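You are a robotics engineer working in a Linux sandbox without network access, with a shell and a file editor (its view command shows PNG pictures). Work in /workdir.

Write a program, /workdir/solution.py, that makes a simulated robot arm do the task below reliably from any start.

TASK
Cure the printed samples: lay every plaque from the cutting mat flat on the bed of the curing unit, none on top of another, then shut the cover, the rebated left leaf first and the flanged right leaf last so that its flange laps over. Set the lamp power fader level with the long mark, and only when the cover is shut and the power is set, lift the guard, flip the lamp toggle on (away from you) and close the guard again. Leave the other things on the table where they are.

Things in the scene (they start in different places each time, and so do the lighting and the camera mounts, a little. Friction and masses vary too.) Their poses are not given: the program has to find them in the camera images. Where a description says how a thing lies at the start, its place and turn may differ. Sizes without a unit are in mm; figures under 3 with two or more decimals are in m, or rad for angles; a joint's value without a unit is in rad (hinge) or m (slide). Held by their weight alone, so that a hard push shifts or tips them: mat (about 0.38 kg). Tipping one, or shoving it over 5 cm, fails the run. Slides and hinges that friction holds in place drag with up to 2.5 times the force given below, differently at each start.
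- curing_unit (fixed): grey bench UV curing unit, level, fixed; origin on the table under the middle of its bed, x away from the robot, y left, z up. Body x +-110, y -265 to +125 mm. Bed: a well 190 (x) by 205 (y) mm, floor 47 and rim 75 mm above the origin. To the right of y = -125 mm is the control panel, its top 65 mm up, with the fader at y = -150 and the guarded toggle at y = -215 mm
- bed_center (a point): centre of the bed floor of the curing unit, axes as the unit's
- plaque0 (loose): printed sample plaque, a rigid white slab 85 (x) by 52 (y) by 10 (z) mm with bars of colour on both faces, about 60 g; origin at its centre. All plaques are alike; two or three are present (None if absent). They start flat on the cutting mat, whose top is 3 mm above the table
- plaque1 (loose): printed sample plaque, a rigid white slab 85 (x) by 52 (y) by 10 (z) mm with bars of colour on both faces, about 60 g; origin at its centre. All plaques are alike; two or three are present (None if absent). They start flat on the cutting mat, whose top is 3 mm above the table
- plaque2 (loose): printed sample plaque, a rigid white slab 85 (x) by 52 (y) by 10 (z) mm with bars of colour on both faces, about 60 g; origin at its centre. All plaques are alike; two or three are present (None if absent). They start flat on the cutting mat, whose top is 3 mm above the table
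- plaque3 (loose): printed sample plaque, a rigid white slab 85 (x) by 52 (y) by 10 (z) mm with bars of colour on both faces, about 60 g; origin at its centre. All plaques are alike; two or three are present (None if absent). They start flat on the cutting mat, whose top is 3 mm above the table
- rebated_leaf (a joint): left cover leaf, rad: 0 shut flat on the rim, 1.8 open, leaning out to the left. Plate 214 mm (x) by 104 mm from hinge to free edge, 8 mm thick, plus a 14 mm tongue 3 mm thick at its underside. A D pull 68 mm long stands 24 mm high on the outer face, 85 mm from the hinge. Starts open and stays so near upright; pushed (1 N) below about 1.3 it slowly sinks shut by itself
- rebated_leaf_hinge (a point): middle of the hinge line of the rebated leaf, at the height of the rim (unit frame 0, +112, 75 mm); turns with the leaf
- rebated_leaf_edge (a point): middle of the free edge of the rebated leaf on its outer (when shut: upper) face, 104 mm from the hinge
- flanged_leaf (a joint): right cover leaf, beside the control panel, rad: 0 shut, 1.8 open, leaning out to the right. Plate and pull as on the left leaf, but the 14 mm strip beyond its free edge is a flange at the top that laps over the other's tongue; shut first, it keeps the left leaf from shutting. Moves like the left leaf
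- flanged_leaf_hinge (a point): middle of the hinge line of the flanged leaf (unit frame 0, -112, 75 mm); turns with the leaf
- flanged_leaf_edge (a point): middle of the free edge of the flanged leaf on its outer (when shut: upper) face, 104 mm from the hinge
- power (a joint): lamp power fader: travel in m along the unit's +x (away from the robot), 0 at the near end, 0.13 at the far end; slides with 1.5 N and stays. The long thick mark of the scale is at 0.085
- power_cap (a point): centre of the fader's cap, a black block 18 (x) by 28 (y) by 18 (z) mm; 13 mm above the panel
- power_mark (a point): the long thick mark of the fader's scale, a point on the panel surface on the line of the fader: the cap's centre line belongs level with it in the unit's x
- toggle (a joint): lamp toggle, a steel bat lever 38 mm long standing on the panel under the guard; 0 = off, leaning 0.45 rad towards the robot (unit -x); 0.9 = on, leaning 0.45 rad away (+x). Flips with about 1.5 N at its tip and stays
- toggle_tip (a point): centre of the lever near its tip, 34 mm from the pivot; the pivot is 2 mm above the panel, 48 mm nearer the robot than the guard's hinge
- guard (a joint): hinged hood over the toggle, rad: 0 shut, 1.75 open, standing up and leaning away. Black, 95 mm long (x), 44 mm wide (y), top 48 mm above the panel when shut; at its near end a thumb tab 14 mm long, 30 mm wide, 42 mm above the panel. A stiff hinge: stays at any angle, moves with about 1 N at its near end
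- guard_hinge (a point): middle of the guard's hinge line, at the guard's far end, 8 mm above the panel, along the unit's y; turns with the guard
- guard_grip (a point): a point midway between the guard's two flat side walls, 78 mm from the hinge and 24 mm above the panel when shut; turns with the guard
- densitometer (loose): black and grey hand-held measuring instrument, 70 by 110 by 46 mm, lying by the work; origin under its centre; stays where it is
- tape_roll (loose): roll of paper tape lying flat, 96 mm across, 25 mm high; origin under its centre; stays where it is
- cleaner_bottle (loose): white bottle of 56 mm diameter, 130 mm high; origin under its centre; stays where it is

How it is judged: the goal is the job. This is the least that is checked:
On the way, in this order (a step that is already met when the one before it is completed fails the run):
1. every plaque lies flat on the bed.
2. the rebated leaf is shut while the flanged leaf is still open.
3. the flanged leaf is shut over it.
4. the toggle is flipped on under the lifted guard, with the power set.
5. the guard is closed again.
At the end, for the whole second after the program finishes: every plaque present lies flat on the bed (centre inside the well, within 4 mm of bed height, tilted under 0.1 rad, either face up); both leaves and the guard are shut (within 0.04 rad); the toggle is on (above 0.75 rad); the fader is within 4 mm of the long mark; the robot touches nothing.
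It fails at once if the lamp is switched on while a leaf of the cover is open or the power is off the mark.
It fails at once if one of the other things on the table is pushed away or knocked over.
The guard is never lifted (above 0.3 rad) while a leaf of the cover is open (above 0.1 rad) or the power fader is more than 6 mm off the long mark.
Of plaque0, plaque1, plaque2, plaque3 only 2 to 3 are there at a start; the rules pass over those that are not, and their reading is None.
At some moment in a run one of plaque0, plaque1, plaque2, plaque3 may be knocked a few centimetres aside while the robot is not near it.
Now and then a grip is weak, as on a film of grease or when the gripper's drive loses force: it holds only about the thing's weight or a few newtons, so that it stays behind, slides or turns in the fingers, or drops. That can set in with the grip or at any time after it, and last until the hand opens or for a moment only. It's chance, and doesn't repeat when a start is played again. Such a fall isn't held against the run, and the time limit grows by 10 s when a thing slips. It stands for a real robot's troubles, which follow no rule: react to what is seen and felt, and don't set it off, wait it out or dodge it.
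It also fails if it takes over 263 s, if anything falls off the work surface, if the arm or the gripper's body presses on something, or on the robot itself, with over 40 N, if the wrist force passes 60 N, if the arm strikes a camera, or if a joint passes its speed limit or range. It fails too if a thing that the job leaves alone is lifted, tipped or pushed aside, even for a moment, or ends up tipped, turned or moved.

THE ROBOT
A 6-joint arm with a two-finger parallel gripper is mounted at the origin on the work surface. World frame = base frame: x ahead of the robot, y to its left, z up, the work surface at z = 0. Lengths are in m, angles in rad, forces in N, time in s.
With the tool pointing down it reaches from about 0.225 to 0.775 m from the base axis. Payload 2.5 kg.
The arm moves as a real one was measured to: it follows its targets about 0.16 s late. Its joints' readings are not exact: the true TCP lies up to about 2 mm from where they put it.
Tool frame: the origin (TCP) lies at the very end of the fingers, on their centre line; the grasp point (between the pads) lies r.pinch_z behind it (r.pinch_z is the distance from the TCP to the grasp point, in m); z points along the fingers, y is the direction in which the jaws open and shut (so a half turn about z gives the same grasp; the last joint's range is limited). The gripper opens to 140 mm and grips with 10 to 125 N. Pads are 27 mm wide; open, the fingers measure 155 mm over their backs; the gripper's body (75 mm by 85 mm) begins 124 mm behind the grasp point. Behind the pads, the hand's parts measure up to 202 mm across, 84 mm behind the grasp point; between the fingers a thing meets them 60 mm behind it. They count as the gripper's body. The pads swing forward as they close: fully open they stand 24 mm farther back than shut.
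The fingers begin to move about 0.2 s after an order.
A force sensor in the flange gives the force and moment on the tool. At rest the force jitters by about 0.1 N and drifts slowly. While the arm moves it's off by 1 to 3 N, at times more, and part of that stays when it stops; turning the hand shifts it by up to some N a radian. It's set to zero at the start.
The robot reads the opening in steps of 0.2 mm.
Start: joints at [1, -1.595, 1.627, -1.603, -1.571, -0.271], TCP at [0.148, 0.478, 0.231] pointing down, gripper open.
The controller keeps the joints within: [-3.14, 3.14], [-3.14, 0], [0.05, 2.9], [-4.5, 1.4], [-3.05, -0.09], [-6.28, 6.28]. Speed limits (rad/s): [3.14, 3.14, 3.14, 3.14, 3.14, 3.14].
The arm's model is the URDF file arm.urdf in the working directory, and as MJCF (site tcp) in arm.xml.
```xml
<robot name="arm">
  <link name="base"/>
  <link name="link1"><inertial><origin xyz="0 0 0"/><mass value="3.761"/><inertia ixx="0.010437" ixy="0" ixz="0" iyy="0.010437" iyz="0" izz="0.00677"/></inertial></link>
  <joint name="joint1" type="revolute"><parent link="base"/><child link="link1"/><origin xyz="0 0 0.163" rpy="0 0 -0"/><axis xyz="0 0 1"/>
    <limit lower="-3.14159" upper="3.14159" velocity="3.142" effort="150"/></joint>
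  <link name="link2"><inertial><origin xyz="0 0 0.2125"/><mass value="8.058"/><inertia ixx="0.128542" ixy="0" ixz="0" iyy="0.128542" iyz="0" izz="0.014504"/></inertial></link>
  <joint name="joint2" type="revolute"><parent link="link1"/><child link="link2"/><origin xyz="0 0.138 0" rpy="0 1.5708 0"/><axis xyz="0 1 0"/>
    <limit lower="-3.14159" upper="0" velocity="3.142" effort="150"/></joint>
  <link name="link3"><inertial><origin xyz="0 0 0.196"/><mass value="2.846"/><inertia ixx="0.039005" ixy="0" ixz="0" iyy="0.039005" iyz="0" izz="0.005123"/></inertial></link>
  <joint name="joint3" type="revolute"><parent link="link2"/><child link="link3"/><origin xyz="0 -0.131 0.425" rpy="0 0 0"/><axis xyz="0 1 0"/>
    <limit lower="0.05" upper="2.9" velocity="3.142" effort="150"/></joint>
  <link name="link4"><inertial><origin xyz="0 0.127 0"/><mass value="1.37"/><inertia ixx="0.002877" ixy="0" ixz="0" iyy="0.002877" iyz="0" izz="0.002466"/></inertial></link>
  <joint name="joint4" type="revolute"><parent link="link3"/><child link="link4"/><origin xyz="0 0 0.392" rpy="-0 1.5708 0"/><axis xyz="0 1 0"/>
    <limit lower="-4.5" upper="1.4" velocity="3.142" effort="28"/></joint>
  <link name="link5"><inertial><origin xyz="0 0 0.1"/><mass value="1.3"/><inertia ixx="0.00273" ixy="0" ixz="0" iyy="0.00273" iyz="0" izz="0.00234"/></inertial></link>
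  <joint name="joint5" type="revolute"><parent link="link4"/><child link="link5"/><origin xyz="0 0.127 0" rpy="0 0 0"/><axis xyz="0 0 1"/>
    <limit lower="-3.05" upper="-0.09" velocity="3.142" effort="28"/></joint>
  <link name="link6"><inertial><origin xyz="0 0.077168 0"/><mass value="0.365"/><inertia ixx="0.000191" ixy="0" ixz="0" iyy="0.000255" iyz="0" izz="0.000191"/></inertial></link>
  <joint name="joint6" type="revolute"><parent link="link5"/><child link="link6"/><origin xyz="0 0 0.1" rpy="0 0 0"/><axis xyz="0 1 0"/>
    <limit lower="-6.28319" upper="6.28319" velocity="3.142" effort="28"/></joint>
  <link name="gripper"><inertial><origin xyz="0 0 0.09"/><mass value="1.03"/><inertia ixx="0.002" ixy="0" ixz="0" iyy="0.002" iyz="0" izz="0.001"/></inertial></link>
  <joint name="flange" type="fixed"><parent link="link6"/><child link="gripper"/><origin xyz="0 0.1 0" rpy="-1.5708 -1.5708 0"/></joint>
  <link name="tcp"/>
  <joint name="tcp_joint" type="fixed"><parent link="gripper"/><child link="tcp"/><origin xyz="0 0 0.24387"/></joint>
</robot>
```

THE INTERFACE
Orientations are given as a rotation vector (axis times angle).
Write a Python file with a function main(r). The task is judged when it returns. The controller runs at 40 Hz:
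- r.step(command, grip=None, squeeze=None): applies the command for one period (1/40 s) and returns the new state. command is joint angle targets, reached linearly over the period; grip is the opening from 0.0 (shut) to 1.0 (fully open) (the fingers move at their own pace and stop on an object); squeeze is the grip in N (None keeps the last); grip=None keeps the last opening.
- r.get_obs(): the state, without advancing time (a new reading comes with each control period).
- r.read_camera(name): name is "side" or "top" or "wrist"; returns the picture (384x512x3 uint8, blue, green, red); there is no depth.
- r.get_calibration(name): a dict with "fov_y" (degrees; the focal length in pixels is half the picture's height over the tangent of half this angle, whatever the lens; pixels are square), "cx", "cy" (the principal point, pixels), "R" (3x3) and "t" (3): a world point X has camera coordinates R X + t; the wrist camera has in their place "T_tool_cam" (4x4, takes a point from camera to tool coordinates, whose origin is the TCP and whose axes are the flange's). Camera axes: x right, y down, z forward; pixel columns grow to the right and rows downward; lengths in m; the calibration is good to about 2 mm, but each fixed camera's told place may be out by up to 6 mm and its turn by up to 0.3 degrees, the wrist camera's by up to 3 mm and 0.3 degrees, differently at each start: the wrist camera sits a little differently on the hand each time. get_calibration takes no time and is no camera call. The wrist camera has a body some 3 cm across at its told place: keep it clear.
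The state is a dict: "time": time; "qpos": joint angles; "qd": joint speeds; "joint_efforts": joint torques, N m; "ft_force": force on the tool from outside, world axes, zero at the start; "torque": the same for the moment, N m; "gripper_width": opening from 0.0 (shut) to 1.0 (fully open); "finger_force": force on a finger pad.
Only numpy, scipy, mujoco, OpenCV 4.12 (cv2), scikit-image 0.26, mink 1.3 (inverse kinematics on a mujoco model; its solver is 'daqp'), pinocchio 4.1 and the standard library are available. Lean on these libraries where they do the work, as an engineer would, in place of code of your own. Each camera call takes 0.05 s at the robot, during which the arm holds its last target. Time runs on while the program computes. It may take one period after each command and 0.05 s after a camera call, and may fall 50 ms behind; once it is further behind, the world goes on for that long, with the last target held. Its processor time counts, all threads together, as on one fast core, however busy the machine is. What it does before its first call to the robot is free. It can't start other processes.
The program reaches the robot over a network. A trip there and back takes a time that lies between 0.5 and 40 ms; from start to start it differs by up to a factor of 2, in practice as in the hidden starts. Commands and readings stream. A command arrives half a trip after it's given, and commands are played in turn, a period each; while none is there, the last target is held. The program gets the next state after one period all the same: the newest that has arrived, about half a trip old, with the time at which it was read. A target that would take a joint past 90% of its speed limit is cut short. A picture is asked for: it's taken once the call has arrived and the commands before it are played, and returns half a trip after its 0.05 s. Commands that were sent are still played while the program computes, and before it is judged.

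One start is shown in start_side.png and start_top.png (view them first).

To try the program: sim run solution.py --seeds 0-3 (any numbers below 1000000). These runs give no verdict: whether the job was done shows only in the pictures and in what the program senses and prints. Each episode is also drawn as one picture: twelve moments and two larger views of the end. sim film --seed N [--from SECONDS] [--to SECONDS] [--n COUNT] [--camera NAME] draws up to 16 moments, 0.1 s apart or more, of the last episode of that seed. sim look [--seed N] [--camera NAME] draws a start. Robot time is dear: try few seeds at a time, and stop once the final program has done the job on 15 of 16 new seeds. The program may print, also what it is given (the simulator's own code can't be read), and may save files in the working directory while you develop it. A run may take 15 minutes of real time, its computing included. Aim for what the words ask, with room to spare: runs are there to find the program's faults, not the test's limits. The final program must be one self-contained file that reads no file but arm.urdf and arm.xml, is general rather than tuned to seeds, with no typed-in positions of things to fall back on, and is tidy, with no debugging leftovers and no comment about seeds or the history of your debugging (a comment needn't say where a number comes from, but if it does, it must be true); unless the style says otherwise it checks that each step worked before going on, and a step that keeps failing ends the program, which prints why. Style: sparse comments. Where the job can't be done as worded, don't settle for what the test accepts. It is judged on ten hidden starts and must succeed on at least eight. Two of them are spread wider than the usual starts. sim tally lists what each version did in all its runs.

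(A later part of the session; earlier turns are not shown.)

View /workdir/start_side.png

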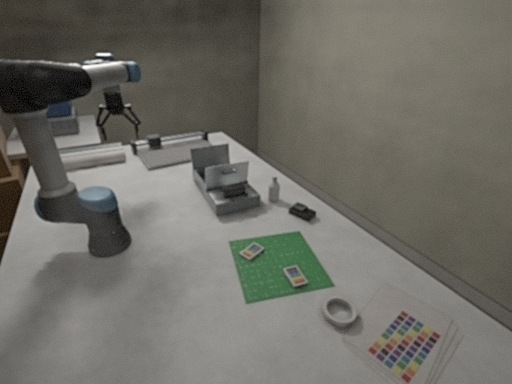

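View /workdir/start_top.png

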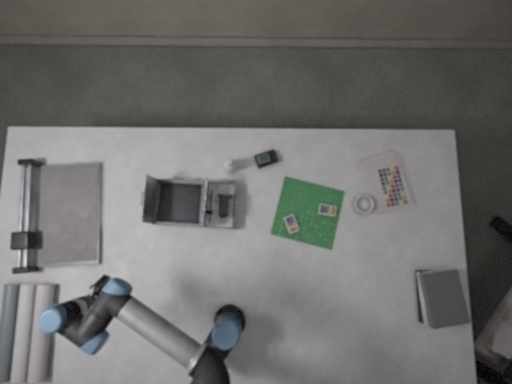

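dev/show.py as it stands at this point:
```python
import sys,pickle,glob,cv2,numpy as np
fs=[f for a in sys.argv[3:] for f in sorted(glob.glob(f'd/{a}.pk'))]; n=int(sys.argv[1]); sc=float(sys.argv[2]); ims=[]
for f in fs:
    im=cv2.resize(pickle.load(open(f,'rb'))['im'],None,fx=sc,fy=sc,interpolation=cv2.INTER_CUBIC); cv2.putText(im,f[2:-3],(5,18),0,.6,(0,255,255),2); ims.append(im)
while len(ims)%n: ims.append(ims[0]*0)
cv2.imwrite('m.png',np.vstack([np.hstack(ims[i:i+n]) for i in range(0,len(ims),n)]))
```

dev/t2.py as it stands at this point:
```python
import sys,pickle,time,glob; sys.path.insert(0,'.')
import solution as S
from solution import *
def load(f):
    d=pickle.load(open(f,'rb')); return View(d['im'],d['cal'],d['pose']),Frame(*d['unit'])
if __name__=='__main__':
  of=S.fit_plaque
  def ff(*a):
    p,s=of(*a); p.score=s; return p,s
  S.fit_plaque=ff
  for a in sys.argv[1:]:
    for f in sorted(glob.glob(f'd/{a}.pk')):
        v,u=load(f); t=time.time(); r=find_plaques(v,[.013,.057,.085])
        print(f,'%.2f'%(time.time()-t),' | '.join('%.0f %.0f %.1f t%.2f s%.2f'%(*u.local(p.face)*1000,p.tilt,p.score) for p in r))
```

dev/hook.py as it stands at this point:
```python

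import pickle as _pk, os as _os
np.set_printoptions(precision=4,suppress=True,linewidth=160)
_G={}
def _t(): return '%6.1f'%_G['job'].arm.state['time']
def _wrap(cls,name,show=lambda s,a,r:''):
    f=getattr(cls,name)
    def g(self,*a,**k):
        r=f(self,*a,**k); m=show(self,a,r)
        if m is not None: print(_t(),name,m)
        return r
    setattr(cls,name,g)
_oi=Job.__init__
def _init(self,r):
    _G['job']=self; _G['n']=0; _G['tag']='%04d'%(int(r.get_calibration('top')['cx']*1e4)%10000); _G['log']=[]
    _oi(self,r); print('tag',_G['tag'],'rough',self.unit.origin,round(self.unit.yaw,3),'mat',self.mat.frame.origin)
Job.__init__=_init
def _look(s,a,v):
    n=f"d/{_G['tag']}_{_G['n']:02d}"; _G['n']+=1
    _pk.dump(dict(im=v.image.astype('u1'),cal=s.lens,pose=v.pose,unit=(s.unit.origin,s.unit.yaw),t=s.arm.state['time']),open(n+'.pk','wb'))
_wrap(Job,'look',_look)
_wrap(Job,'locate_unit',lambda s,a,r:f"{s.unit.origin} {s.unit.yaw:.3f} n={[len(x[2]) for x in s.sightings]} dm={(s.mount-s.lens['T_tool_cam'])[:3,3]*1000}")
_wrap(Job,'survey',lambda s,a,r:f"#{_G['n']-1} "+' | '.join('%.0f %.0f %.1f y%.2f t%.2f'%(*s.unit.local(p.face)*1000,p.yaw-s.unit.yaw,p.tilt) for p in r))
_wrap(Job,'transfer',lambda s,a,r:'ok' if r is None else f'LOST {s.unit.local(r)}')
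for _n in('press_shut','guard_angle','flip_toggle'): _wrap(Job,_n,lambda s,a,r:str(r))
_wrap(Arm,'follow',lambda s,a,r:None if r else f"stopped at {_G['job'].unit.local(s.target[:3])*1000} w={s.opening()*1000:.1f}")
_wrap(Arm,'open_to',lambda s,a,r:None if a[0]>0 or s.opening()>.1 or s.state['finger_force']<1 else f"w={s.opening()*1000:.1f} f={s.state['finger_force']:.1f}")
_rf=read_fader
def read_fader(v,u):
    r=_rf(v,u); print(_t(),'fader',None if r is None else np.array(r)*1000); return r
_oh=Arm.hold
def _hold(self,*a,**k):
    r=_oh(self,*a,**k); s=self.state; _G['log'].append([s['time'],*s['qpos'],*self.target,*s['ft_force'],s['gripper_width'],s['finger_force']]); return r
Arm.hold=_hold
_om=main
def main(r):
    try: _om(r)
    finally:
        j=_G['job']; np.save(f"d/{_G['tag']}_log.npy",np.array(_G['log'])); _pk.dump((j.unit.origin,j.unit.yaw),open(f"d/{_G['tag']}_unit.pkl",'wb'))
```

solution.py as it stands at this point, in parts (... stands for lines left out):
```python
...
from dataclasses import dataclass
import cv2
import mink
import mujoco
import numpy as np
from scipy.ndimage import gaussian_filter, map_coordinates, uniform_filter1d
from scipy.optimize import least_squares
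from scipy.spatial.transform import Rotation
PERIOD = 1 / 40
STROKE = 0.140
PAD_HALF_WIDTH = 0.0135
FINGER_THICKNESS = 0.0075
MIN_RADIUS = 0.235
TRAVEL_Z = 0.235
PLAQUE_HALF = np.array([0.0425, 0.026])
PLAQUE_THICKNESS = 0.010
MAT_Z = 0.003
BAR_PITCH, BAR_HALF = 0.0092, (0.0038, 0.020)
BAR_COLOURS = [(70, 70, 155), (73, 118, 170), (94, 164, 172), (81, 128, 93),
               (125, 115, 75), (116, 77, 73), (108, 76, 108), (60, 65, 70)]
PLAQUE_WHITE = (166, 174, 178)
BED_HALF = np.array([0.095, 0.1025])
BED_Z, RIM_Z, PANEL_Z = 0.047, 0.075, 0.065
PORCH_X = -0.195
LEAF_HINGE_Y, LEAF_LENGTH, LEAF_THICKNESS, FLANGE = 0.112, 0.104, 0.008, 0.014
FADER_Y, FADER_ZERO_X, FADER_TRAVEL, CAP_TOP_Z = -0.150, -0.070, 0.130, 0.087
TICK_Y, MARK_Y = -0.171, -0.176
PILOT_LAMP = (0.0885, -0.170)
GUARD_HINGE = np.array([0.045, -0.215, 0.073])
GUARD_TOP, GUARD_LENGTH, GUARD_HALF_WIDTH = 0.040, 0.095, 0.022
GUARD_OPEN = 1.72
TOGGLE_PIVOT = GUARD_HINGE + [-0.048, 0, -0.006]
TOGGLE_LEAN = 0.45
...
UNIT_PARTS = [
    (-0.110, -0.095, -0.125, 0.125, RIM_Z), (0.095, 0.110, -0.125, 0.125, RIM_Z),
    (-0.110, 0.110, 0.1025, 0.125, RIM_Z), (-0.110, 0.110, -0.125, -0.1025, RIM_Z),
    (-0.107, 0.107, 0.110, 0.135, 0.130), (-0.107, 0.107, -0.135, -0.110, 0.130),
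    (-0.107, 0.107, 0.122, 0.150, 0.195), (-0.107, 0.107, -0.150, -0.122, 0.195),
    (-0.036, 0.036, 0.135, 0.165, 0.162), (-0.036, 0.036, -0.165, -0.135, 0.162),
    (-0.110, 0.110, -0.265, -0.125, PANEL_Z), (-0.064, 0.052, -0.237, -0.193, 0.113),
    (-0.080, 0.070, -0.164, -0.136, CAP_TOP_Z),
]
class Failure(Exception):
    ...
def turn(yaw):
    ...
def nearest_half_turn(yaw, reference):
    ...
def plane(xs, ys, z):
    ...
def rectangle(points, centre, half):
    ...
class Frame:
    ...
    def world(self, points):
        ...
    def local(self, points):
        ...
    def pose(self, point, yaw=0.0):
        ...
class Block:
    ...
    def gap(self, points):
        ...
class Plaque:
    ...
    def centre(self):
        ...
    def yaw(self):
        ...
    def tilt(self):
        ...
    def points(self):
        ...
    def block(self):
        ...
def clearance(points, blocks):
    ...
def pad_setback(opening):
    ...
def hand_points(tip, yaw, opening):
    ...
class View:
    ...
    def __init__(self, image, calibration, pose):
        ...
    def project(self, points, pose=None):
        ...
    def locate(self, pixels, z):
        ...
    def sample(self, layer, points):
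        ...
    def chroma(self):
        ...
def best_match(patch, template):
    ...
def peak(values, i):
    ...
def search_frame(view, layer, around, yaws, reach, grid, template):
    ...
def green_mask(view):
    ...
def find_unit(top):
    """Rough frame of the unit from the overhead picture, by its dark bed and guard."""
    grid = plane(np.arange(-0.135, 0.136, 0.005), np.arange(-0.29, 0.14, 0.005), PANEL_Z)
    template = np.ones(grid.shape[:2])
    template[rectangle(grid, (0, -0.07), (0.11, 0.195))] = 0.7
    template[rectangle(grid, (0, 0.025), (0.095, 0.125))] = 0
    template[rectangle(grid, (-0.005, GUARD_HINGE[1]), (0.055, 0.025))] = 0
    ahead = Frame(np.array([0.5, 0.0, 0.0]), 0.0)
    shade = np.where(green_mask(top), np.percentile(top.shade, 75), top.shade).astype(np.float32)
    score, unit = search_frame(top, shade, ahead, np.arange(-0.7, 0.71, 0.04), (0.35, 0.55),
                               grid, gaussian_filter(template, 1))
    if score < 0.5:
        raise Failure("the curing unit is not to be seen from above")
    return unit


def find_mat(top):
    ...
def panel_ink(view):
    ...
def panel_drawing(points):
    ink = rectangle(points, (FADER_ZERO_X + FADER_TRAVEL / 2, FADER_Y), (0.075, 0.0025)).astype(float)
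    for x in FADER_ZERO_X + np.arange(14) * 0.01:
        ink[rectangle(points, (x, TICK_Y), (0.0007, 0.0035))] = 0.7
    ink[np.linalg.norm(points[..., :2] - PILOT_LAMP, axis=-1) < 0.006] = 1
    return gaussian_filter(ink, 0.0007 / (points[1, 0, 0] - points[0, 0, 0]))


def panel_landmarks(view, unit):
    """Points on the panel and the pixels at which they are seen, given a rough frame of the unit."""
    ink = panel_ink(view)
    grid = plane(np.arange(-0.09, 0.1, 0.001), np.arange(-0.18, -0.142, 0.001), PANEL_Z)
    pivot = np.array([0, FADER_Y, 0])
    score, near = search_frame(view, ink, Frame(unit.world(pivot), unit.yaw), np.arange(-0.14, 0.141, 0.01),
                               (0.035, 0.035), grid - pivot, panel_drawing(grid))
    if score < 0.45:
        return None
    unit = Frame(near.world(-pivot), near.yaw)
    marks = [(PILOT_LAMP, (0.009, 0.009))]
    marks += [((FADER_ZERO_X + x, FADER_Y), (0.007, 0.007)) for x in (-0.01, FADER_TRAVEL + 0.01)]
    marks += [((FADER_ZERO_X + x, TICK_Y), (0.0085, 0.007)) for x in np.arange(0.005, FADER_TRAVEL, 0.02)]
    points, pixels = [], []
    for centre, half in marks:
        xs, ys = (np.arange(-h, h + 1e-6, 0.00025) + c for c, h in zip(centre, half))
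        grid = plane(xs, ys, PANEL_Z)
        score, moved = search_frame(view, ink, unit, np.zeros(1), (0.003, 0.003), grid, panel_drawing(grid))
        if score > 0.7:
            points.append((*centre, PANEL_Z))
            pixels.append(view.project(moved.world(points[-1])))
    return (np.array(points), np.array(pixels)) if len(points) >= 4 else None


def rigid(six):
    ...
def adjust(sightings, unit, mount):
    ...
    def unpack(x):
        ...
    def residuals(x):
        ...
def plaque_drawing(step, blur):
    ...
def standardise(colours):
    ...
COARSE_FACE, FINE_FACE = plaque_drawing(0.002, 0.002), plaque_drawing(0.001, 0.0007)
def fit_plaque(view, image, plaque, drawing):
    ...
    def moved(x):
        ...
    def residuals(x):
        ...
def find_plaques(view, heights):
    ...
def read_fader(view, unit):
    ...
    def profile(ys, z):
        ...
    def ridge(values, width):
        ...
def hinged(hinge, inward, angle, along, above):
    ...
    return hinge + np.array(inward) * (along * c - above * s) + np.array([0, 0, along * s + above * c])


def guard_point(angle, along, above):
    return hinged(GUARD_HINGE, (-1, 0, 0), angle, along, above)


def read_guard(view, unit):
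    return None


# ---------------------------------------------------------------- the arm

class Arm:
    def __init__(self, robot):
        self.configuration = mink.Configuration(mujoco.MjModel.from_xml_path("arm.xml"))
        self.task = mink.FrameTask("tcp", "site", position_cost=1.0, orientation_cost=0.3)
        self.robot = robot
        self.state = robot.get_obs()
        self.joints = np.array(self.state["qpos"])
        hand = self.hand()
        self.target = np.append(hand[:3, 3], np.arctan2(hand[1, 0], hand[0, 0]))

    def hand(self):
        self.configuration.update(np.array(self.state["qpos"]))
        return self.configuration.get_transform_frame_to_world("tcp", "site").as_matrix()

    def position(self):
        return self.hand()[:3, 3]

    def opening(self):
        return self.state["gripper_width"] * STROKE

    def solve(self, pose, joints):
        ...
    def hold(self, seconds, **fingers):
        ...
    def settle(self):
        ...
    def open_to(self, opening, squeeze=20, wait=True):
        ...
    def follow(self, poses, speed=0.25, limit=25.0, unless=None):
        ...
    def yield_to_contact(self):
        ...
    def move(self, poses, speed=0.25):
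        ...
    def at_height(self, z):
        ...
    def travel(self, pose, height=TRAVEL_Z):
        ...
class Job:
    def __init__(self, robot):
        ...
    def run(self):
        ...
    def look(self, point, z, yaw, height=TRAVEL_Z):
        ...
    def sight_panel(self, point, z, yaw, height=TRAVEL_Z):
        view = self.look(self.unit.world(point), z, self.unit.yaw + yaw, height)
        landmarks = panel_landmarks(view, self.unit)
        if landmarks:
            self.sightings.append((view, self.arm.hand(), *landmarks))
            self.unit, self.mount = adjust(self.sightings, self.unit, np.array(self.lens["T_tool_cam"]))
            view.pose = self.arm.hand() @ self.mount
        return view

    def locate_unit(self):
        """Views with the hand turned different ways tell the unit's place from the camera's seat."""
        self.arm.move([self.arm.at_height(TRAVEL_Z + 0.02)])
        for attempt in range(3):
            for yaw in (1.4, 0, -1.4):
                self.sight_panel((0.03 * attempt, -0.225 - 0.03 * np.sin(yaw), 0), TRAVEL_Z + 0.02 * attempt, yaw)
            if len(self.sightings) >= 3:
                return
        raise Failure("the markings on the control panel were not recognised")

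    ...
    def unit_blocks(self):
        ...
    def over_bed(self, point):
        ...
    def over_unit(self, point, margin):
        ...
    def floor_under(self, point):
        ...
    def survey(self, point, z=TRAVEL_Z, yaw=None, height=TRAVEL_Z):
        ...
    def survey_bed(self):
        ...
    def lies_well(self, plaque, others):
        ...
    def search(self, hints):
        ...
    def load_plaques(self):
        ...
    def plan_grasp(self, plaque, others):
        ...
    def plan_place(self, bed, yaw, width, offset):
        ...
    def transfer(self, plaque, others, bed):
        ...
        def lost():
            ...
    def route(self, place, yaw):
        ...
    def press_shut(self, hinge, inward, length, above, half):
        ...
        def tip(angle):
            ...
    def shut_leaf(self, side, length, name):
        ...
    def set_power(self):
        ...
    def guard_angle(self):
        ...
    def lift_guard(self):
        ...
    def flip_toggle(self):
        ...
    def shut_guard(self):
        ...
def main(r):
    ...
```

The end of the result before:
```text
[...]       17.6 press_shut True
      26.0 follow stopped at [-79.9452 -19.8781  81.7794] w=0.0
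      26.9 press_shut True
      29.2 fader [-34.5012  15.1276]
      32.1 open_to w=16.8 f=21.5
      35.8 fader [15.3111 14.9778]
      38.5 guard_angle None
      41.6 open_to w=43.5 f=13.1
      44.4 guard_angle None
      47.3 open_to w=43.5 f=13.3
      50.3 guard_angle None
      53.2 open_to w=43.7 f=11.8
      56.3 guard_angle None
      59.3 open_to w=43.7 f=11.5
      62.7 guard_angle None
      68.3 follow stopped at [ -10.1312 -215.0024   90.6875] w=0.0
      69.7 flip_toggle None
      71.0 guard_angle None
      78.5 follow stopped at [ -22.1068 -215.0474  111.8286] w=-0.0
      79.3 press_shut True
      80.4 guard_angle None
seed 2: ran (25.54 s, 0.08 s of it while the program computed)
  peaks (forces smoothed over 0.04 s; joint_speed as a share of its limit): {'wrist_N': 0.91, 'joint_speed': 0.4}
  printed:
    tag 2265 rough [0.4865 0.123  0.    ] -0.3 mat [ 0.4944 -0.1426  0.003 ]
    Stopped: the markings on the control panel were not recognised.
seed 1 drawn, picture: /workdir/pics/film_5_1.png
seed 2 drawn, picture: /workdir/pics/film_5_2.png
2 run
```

```bash
cd /workdir; sed -i "s/int(r.get_calibration('top')\['cx'\]\*1e4)%10000/int(abs(r.get_calibration('top')['t'][0])*1e7)%10000/" dev/hook.py; python3 dev/show.py 4 1 '2265_0*' '2265_1[0-2]'; python3 -c "
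import cv2
a=cv2.imread('pics/look_3.png')[130:290,100:360]; cv2.imwrite('m2.png',cv2.resize(a,None,fx=4,fy=4,interpolation=cv2.INTER_CUBIC))"
```

View /workdir/m.png

View /workdir/m2.png

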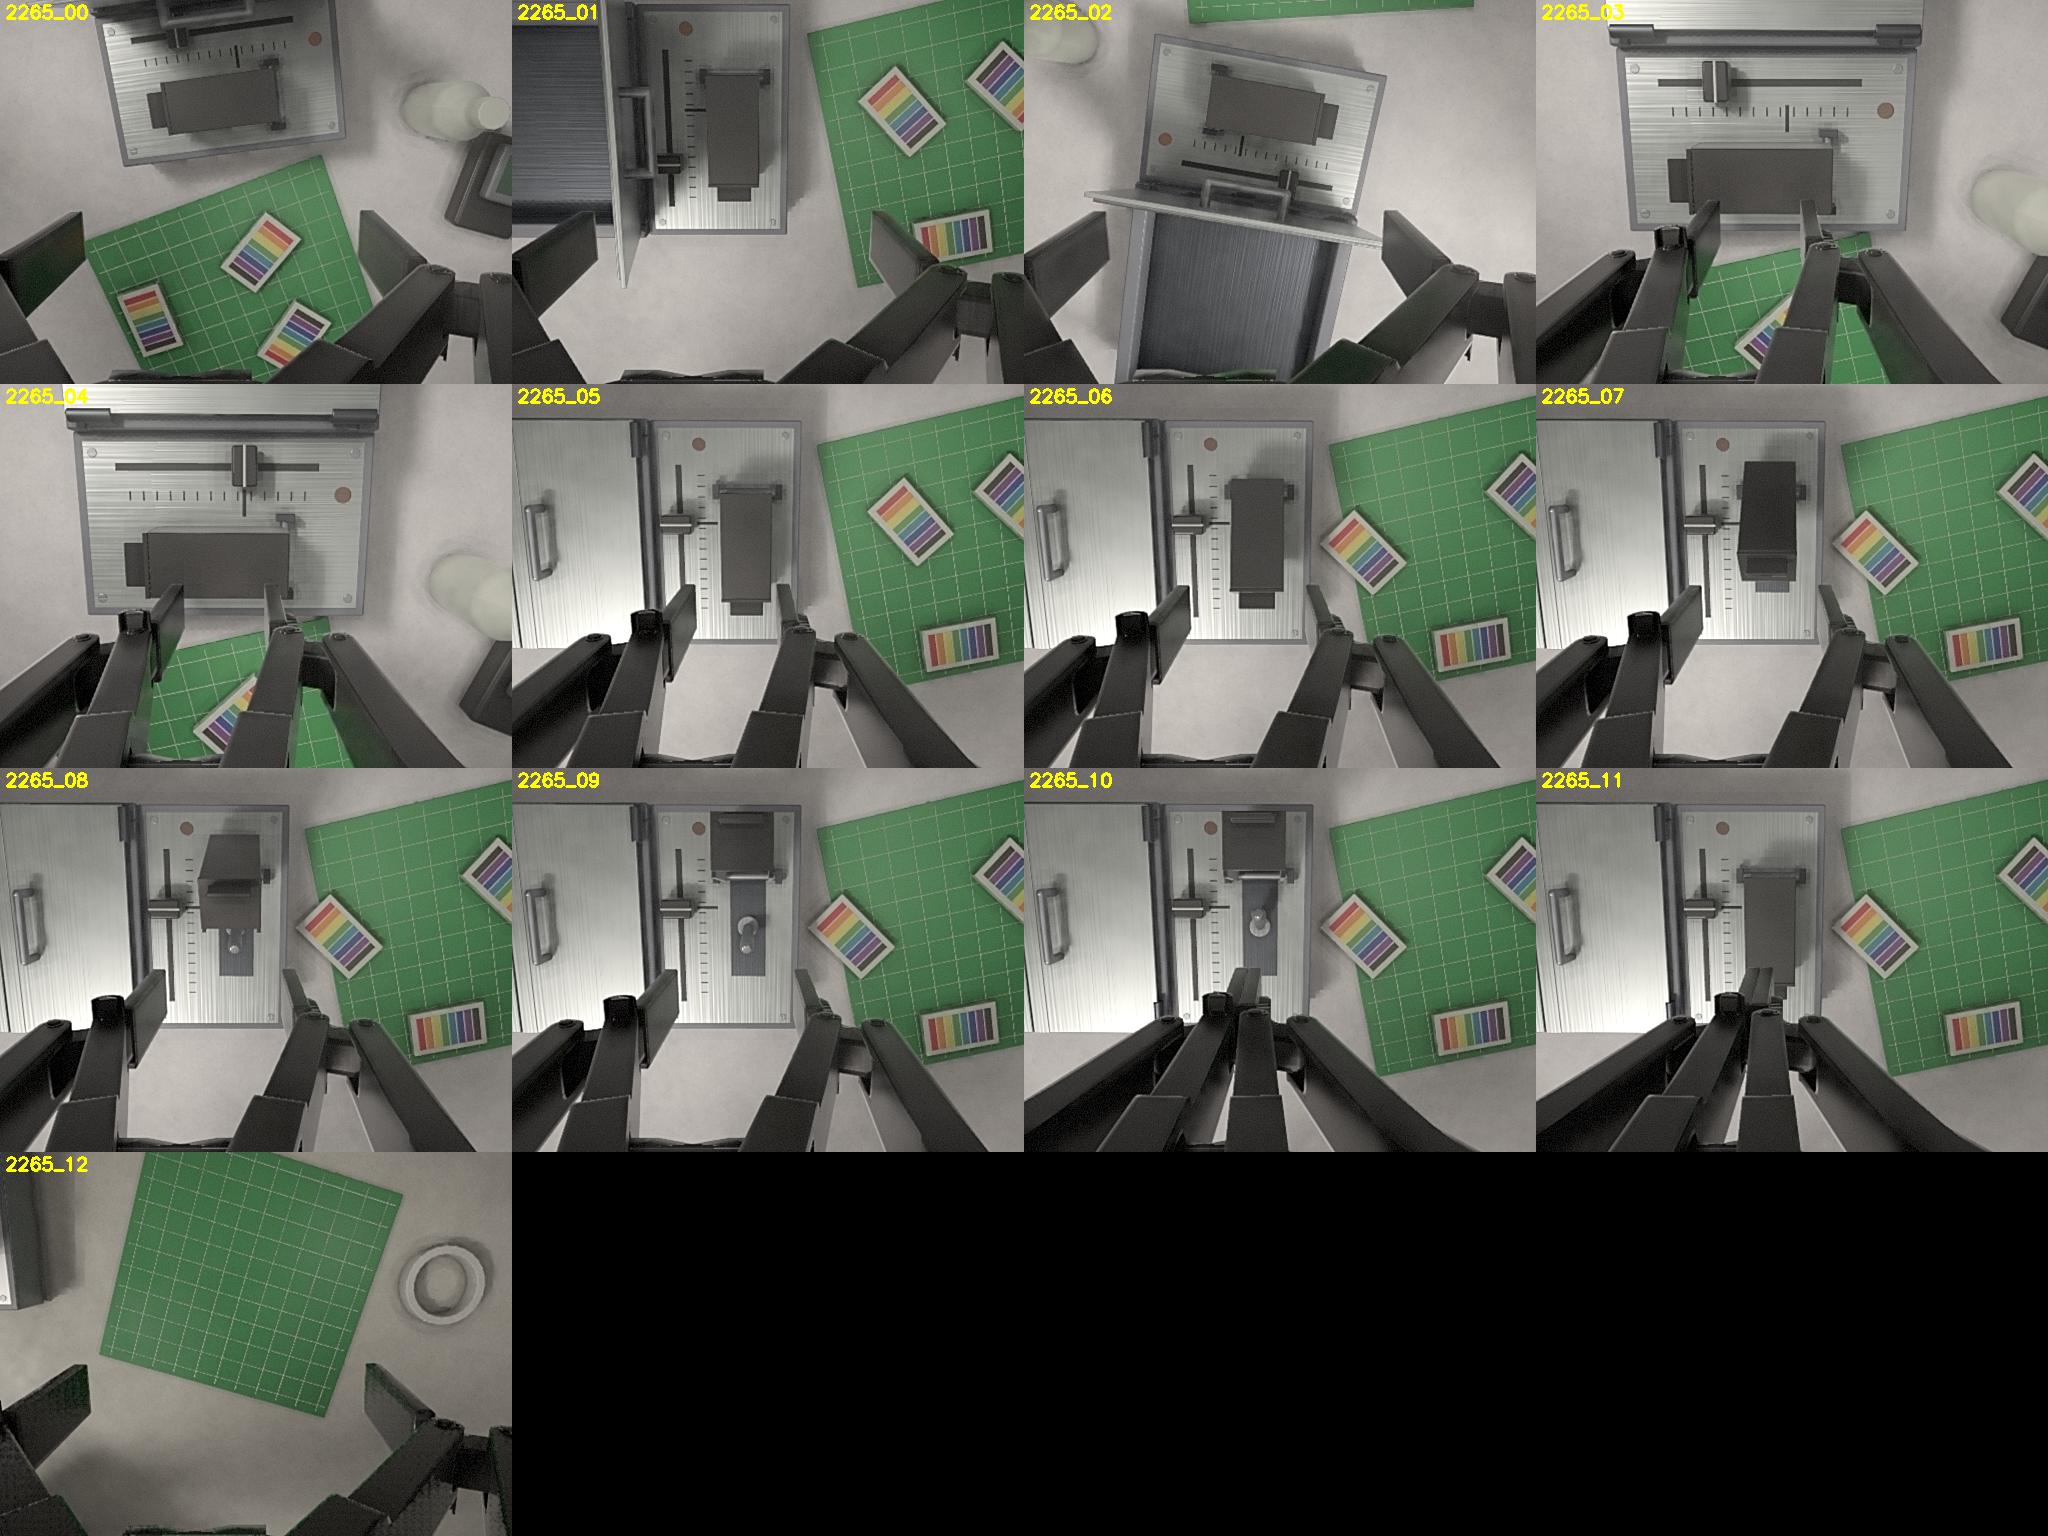

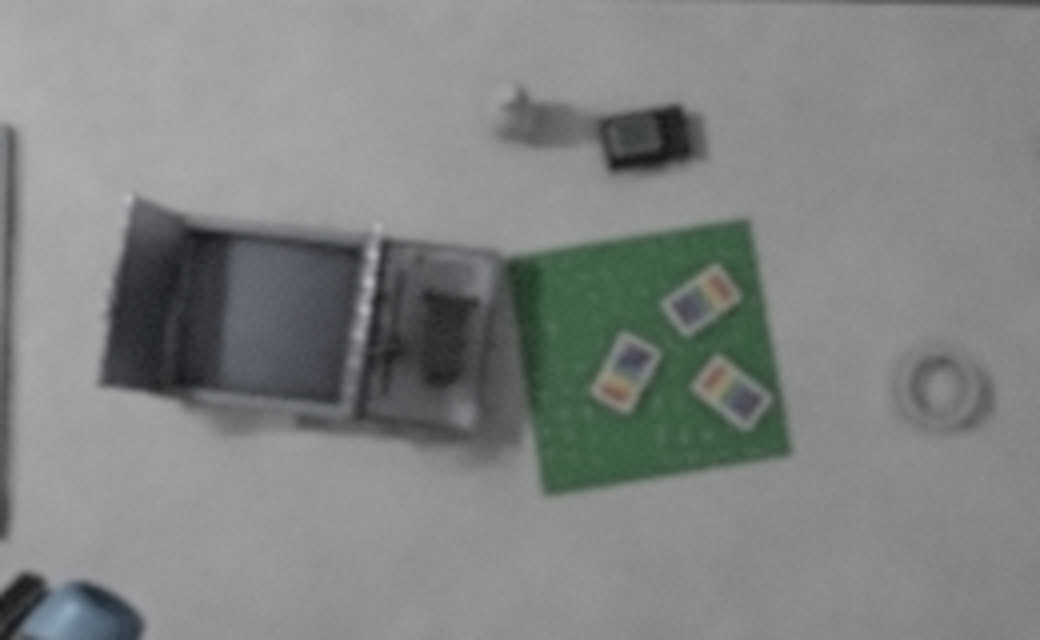

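```bash
cd /workdir; mkdir -p tops g1; cp d/2265_0[5-9].pk d/2265_1[015].pk g1/; for s in $(seq 0 47); do f=$(sim look --seed $s --camera top | sed 's/picture: //'); cp $f tops/$s.png; done
python3 - <<'E'
s=open('solution.py').read()
def rep(a,b):
    global s
    assert s.count(a)==1,a
    s=s.replace(a,b)
a=s.index('    """Rough frame of the unit from'); b=s.index("    ahead = Frame")
s=s[:a]+'''    """Rough frame of the unit from the overhead picture, by its dark leaf, bed and guard."""
    grid = plane(np.arange(-0.145, 0.146, 0.005), np.arange(-0.3, 0.225, 0.005), PANEL_Z)
    template = np.ones(grid.shape[:2])
    for centre, half, tone in [((0, -0.07), (0.11, 0.195), 0.65), ((0, 0), BED_HALF, 0.25),
                               ((0, 0.135), (0.11, 0.035), 0.15), ((0, FADER_Y), (0.075, 0.008), 0.3),
                               ((-0.005, GUARD_HINGE[1]), (0.055, 0.025), 0.0)]:
        template[rectangle(grid, centre, half)] = tone
'''+s[b:]
rep('''def panel_landmarks(view, unit):
    """Points on the panel and the pixels at which they are seen, given a rough frame of the unit."""''','''def panel_landmarks(view, unit, doubt):
    """Points on the panel and the pixels at which they are seen; `unit` may be out by `doubt`."""''')
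rep('''np.arange(-0.14, 0.141, 0.01),
                               (0.035, 0.035),''','''np.arange(-3, 3, 0.01 / doubt) * doubt,
                               (doubt, doubt),''')
rep("len(points) >= 4","len(points) >= 5")
rep("panel_landmarks(view, self.unit)","panel_landmarks(view, self.unit, 0.02 if self.sightings else 0.12)")
rep('''            for yaw in (1.4, 0, -1.4):
                self.sight_panel((0.03 * attempt, -0.225 - 0.03 * np.sin(yaw), 0), TRAVEL_Z + 0.02 * attempt, yaw)
            if len(self.sightings) >= 3:
                return
''','''            for yaw in (0, 1.4, -1.4):
                aim = (0.02 * attempt, -0.225 - 0.02 * np.sin(yaw) - 0.03 * attempt, 0)
                self.sight_panel(aim, TRAVEL_Z + (0.0 if self.sightings else 0.04), yaw)
                if len(self.sightings) >= 3:
                    return
''')
open('solution.py','w').write(s)
E
cat > dev/t3.py <<'E'
import sys,pickle; sys.path.insert(0,'.')
import solution as S
from solution import *
d=pickle.load(open('d/top.pk','rb')); c=d['cal']; H=np.eye(4); H[:3,:3]=c['R']; H[:3,3]=c['t']; P=np.linalg.inv(H)
of=S.search_frame
def sf(*a):
    global sc; r=of(*a); sc=r[0]; return r
S.search_frame=sf
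out=[];U=[]
for i in range(48):
    im=cv2.imread(f'tops/{i}.png'); v=View(im,c,P); u=find_unit(v); m=find_mat(v); U.append([*u.origin[:2],u.yaw,*m.frame.origin[:2],sc])
    im=cv2.resize(im,None,fx=1.25,fy=1.25)
    cv2.polylines(im,[(1.25*v.project(u.world([[.11,.125,.065],[.11,-.265,.065],[-.11,-.265,.065],[-.11,.125,.065]]))).round().astype('i4')],True,(0,0,255))
    im=im[160:360,150:490].copy(); cv2.putText(im,f'{i} {sc:.2f}',(3,190),0,.5,(0,255,255)); out.append(im)
cv2.imwrite('m.png',np.vstack([np.hstack(out[i:i+6]) for i in range(0,48,6)])); print(np.min(U,0),np.max(U,0))
E
python3 dev/t3.py
```

View /workdir/m.png

```text
[ 0.4703783   0.10932931 -0.22        0.40713865 -0.40346479  0.66838306] [ 0.66426771  0.31810576  0.18        0.62020695 -0.13886428  0.91658026]
```

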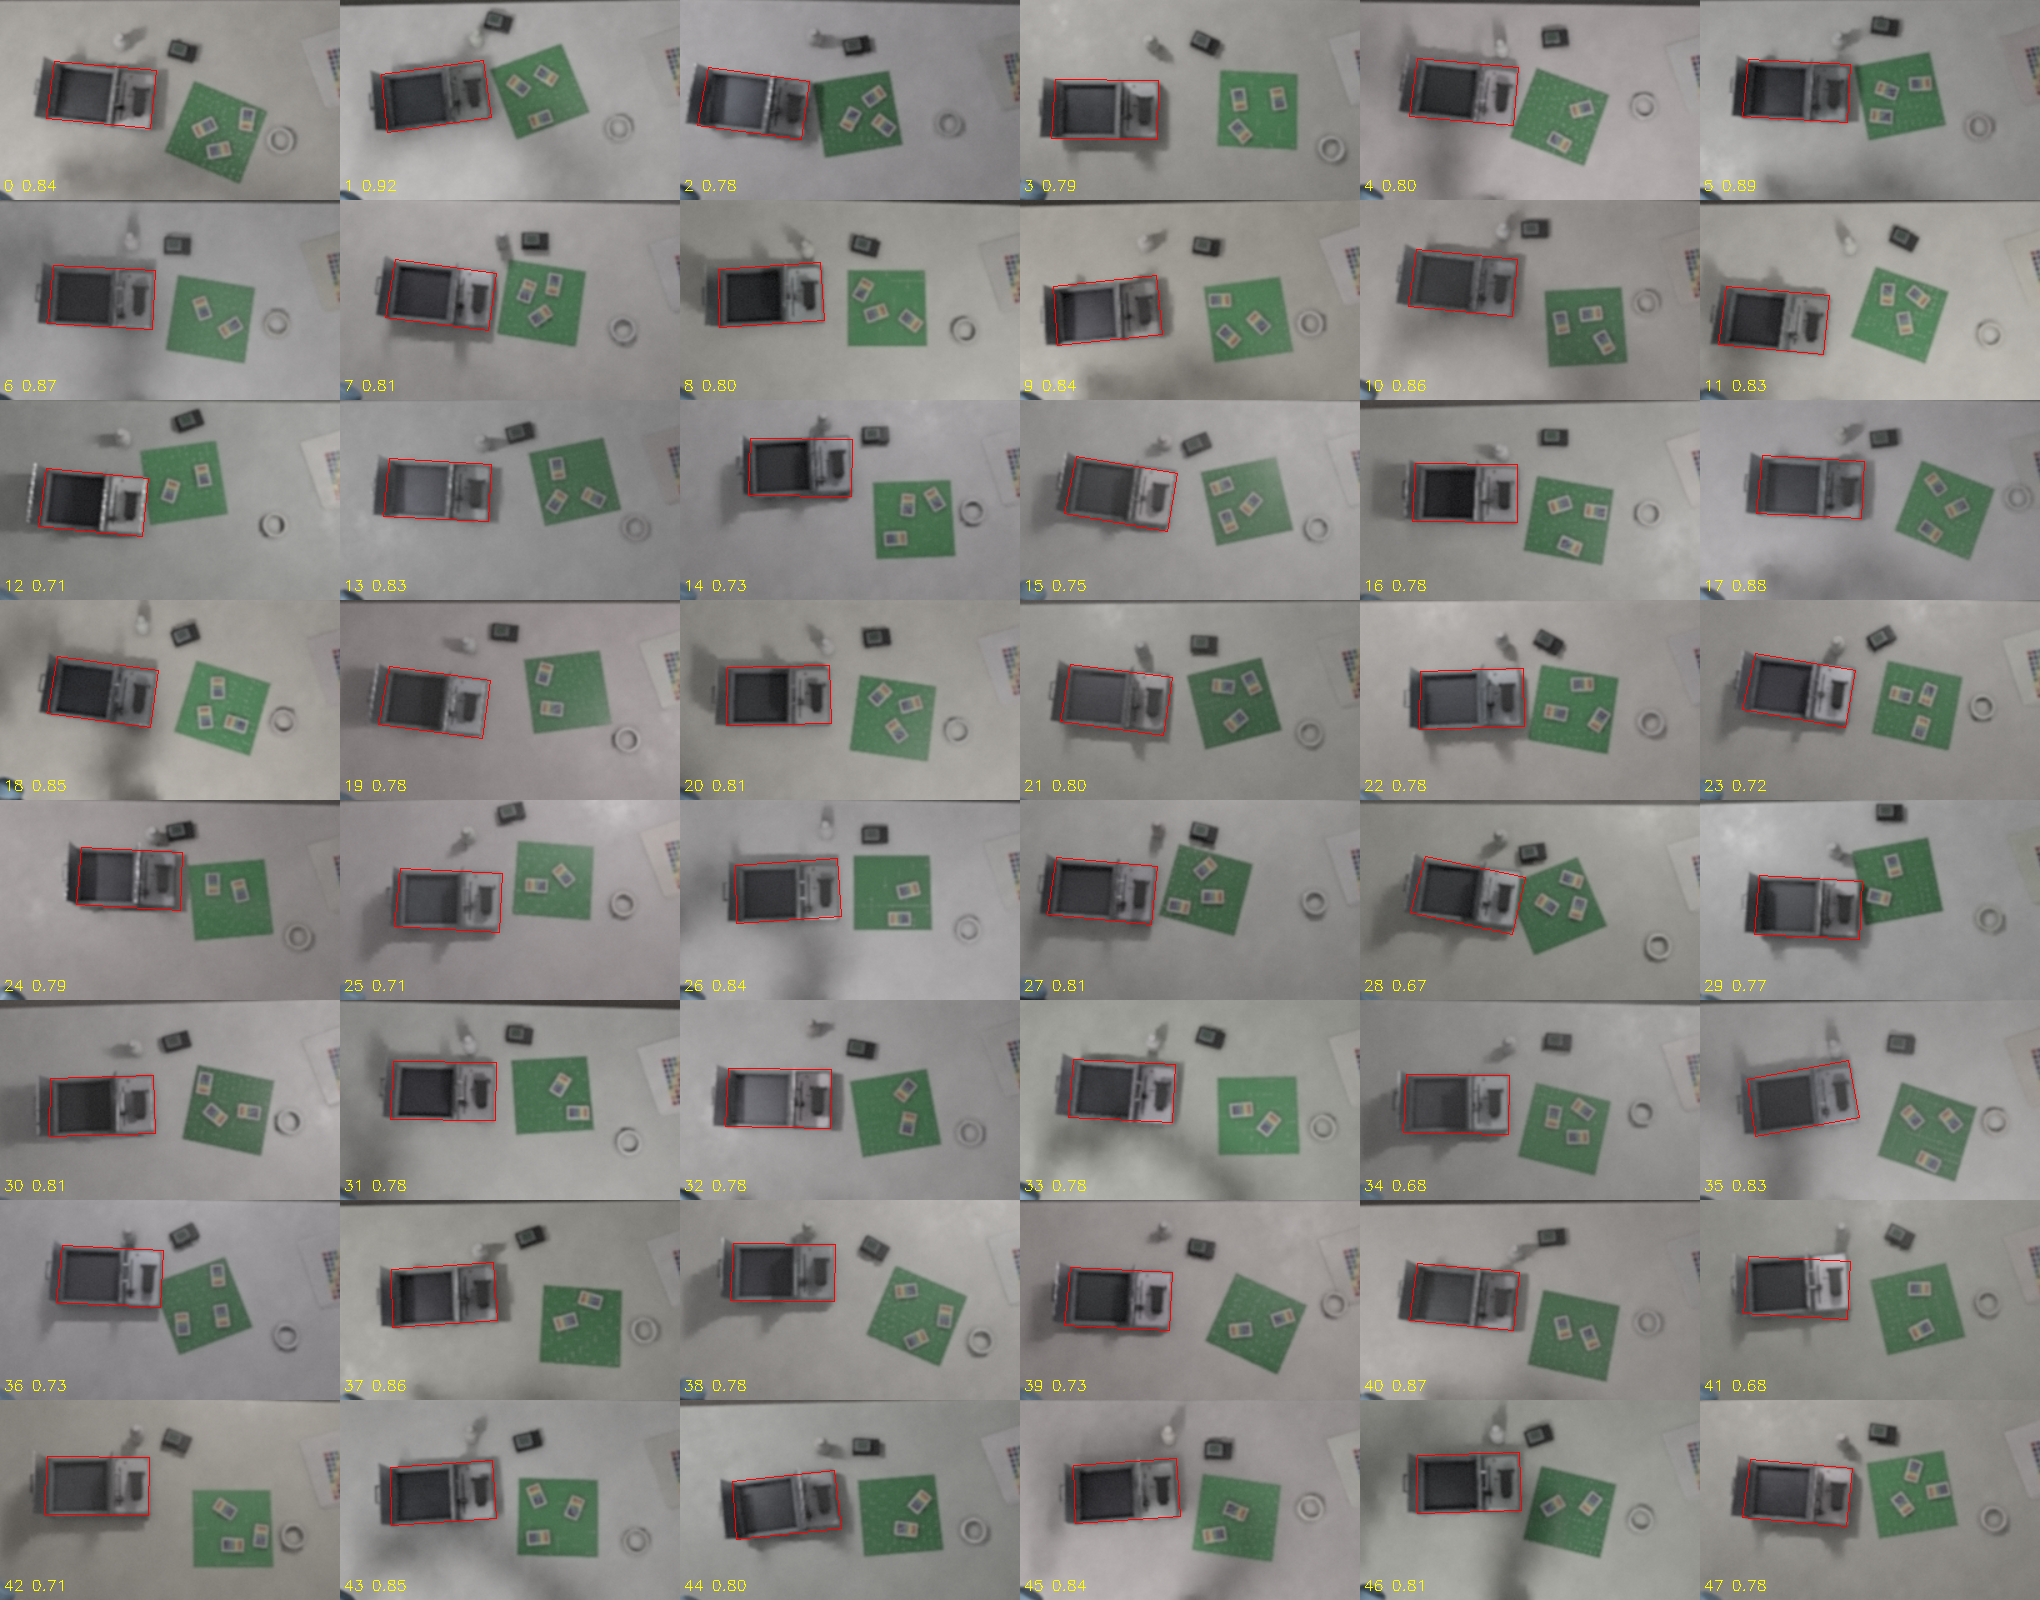

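```bash
cd /workdir; python3 - <<'E'
s=open('solution.py').read()
def rep(a,b):
    global s
    assert s.count(a)==1,a
    s=s.replace(a,b)
rep('''def read_guard(view, unit):
    return None
''','''def read_guard(view, unit):
    """The angle at which the guard's outline best parts dark from light, or None if none does."""
    shade = cv2.GaussianBlur(view.shade, (0, 0), 0.7)
    angles, scores = np.arange(0, 1.77, 0.025), []
    for angle in angles:
        corners = [guard_point(angle, along, above) + [0, side * GUARD_HALF_WIDTH, 0]
                   for along in (0.002, GUARD_LENGTH) for above in (-0.005, GUARD_TOP) for side in (-1, 1)]
        hull = cv2.convexHull(view.project(unit.world(corners)).astype(np.float32))[:, 0]
        steps = []
        for a, b in zip(hull, np.roll(hull, -1, 0)):
            length = np.linalg.norm(b - a)
            edge = a + np.outer(np.arange(0.5, length) / length, b - a)
            outward = 2 * np.array([b[1] - a[1], a[0] - b[0]]) / length
            outside, inside = (map_coordinates(shade, (edge + k * outward)[:, ::-1].T, order=1, mode="nearest")
                               for k in (1, -1))
            steps.append(np.clip(outside - inside, -0.3, 0.3))
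        scores.append(np.concatenate(steps).mean())
    DEBUG.append(scores)
    return angles[np.argmax(scores)] if max(scores) > 0.1 else None
DEBUG=[]
''')
open('solution.py','w').write(s)
E
cat > dev/t4.py <<'E'
import sys; sys.path.insert(0,'dev')
from t2 import *
np.set_printoptions(precision=0,suppress=True,linewidth=200)
out=[]
for f in sys.argv[1:]:
    v,u=load(f); a=read_guard(v,u); print(f,a,np.array(S.DEBUG[-1])[::2]*100)
    im=cv2.resize(v.image.astype('u1'),None,fx=2,fy=2,interpolation=cv2.INTER_CUBIC)
    c=[guard_point(a or 0, al, ab) + [0, s * GUARD_HALF_WIDTH, 0] for al in (0.002, GUARD_LENGTH) for ab in (-0.005, GUARD_TOP) for s in (-1, 1)]
    for p in v.project(u.world(c)): cv2.circle(im,tuple((p*2+.5).round().astype(int).tolist()),2,(0,0,255),-1)
    out.append(im[:520,300:640])
while len(out)%4: out.append(out[0]*0)
cv2.imwrite('m.png',np.vstack([np.hstack(out[i:i+4]) for i in range(0,len(out),4)]))
E
python3 dev/t4.py g1/*.pk
```

View /workdir/m.png

```text
g1/2265_05.pk 0.05 [18. 19. 16. 16. 13. 15. 13. 10. 10.  9.  9.  8.  8.  8.  7.  7.  7.  7.  7.  7.  7.  6.  6.  5.  4.  4.  3.  3.  3.  2.  2.  1.  2.  1.  4.  1.]
g1/2265_06.pk 0.375 [16. 17. 17. 17. 18. 17. 18. 21. 19. 17. 15. 14. 15. 11. 10. 10.  9.  9.  9.  8.  8.  8.  8.  7.  6.  5.  5.  5.  5.  4.  4.  3.  3.  2.  5.  2.]
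g1/2265_07.pk 0.8250000000000001 [10. 10. 10. 11. 12. 13. 15. 16. 18. 20. 22. 22. 23. 20. 22. 25. 28. 24. 18. 19. 16. 16. 12. 13. 14.  9.  8.  8.  8.  7.  8.  7.  7.  6.  8.  5.]
g1/2265_08.pk 1.225 [10.  9.  7.  7.  7.  7.  8.  8.  8. 10. 11. 11. 12. 10. 10. 11. 11. 11. 12. 13. 14. 18. 21. 23. 23. 21. 18. 16. 13. 14. 10.  9.  5.  3.  5.  1.]
g1/2265_09.pk 1.625 [ 4.  1. -3. -2. -0. -0.  2.  1.  2.  4.  4.  4.  4.  2.  2.  2.  2.  2.  3.  3.  2.  5.  5.  5.  5.  7.  7.  7.  9. 10. 10. 17. 11. 18. 15. 10.]
g1/2265_10.pk 1.55 [ 5.  1. -2.  2.  4. -1.  1.  1.  2.  2.  2.  2.  2.  1.  0. -1.  1.  2.  2.  2.  2.  3.  4.  3.  4.  6.  7.  8. 10. 10.  9. 16. 12. 15. 14.  8.]
g1/2265_11.pk 0.05 [18. 19. 15. 17. 15. 15. 12. 10. 10. 10.  9.  8.  8.  8.  7.  6.  7.  8.  7.  7.  7.  7.  6.  6.  5.  4.  4.  3.  3.  2.  2.  2.  2.  1.  4.  1.]
g1/2265_15.pk 1.425 [-0.  0.  0.  4.  3.  2.  2.  3.  3.  1. -1.  1.  2.  1. -1.  0.  5.  5.  3.  2.  3.  2.  2.  2.  1.  4.  6.  7. 19. 14. 11. 10. 10.  8.  7.  6.]
```

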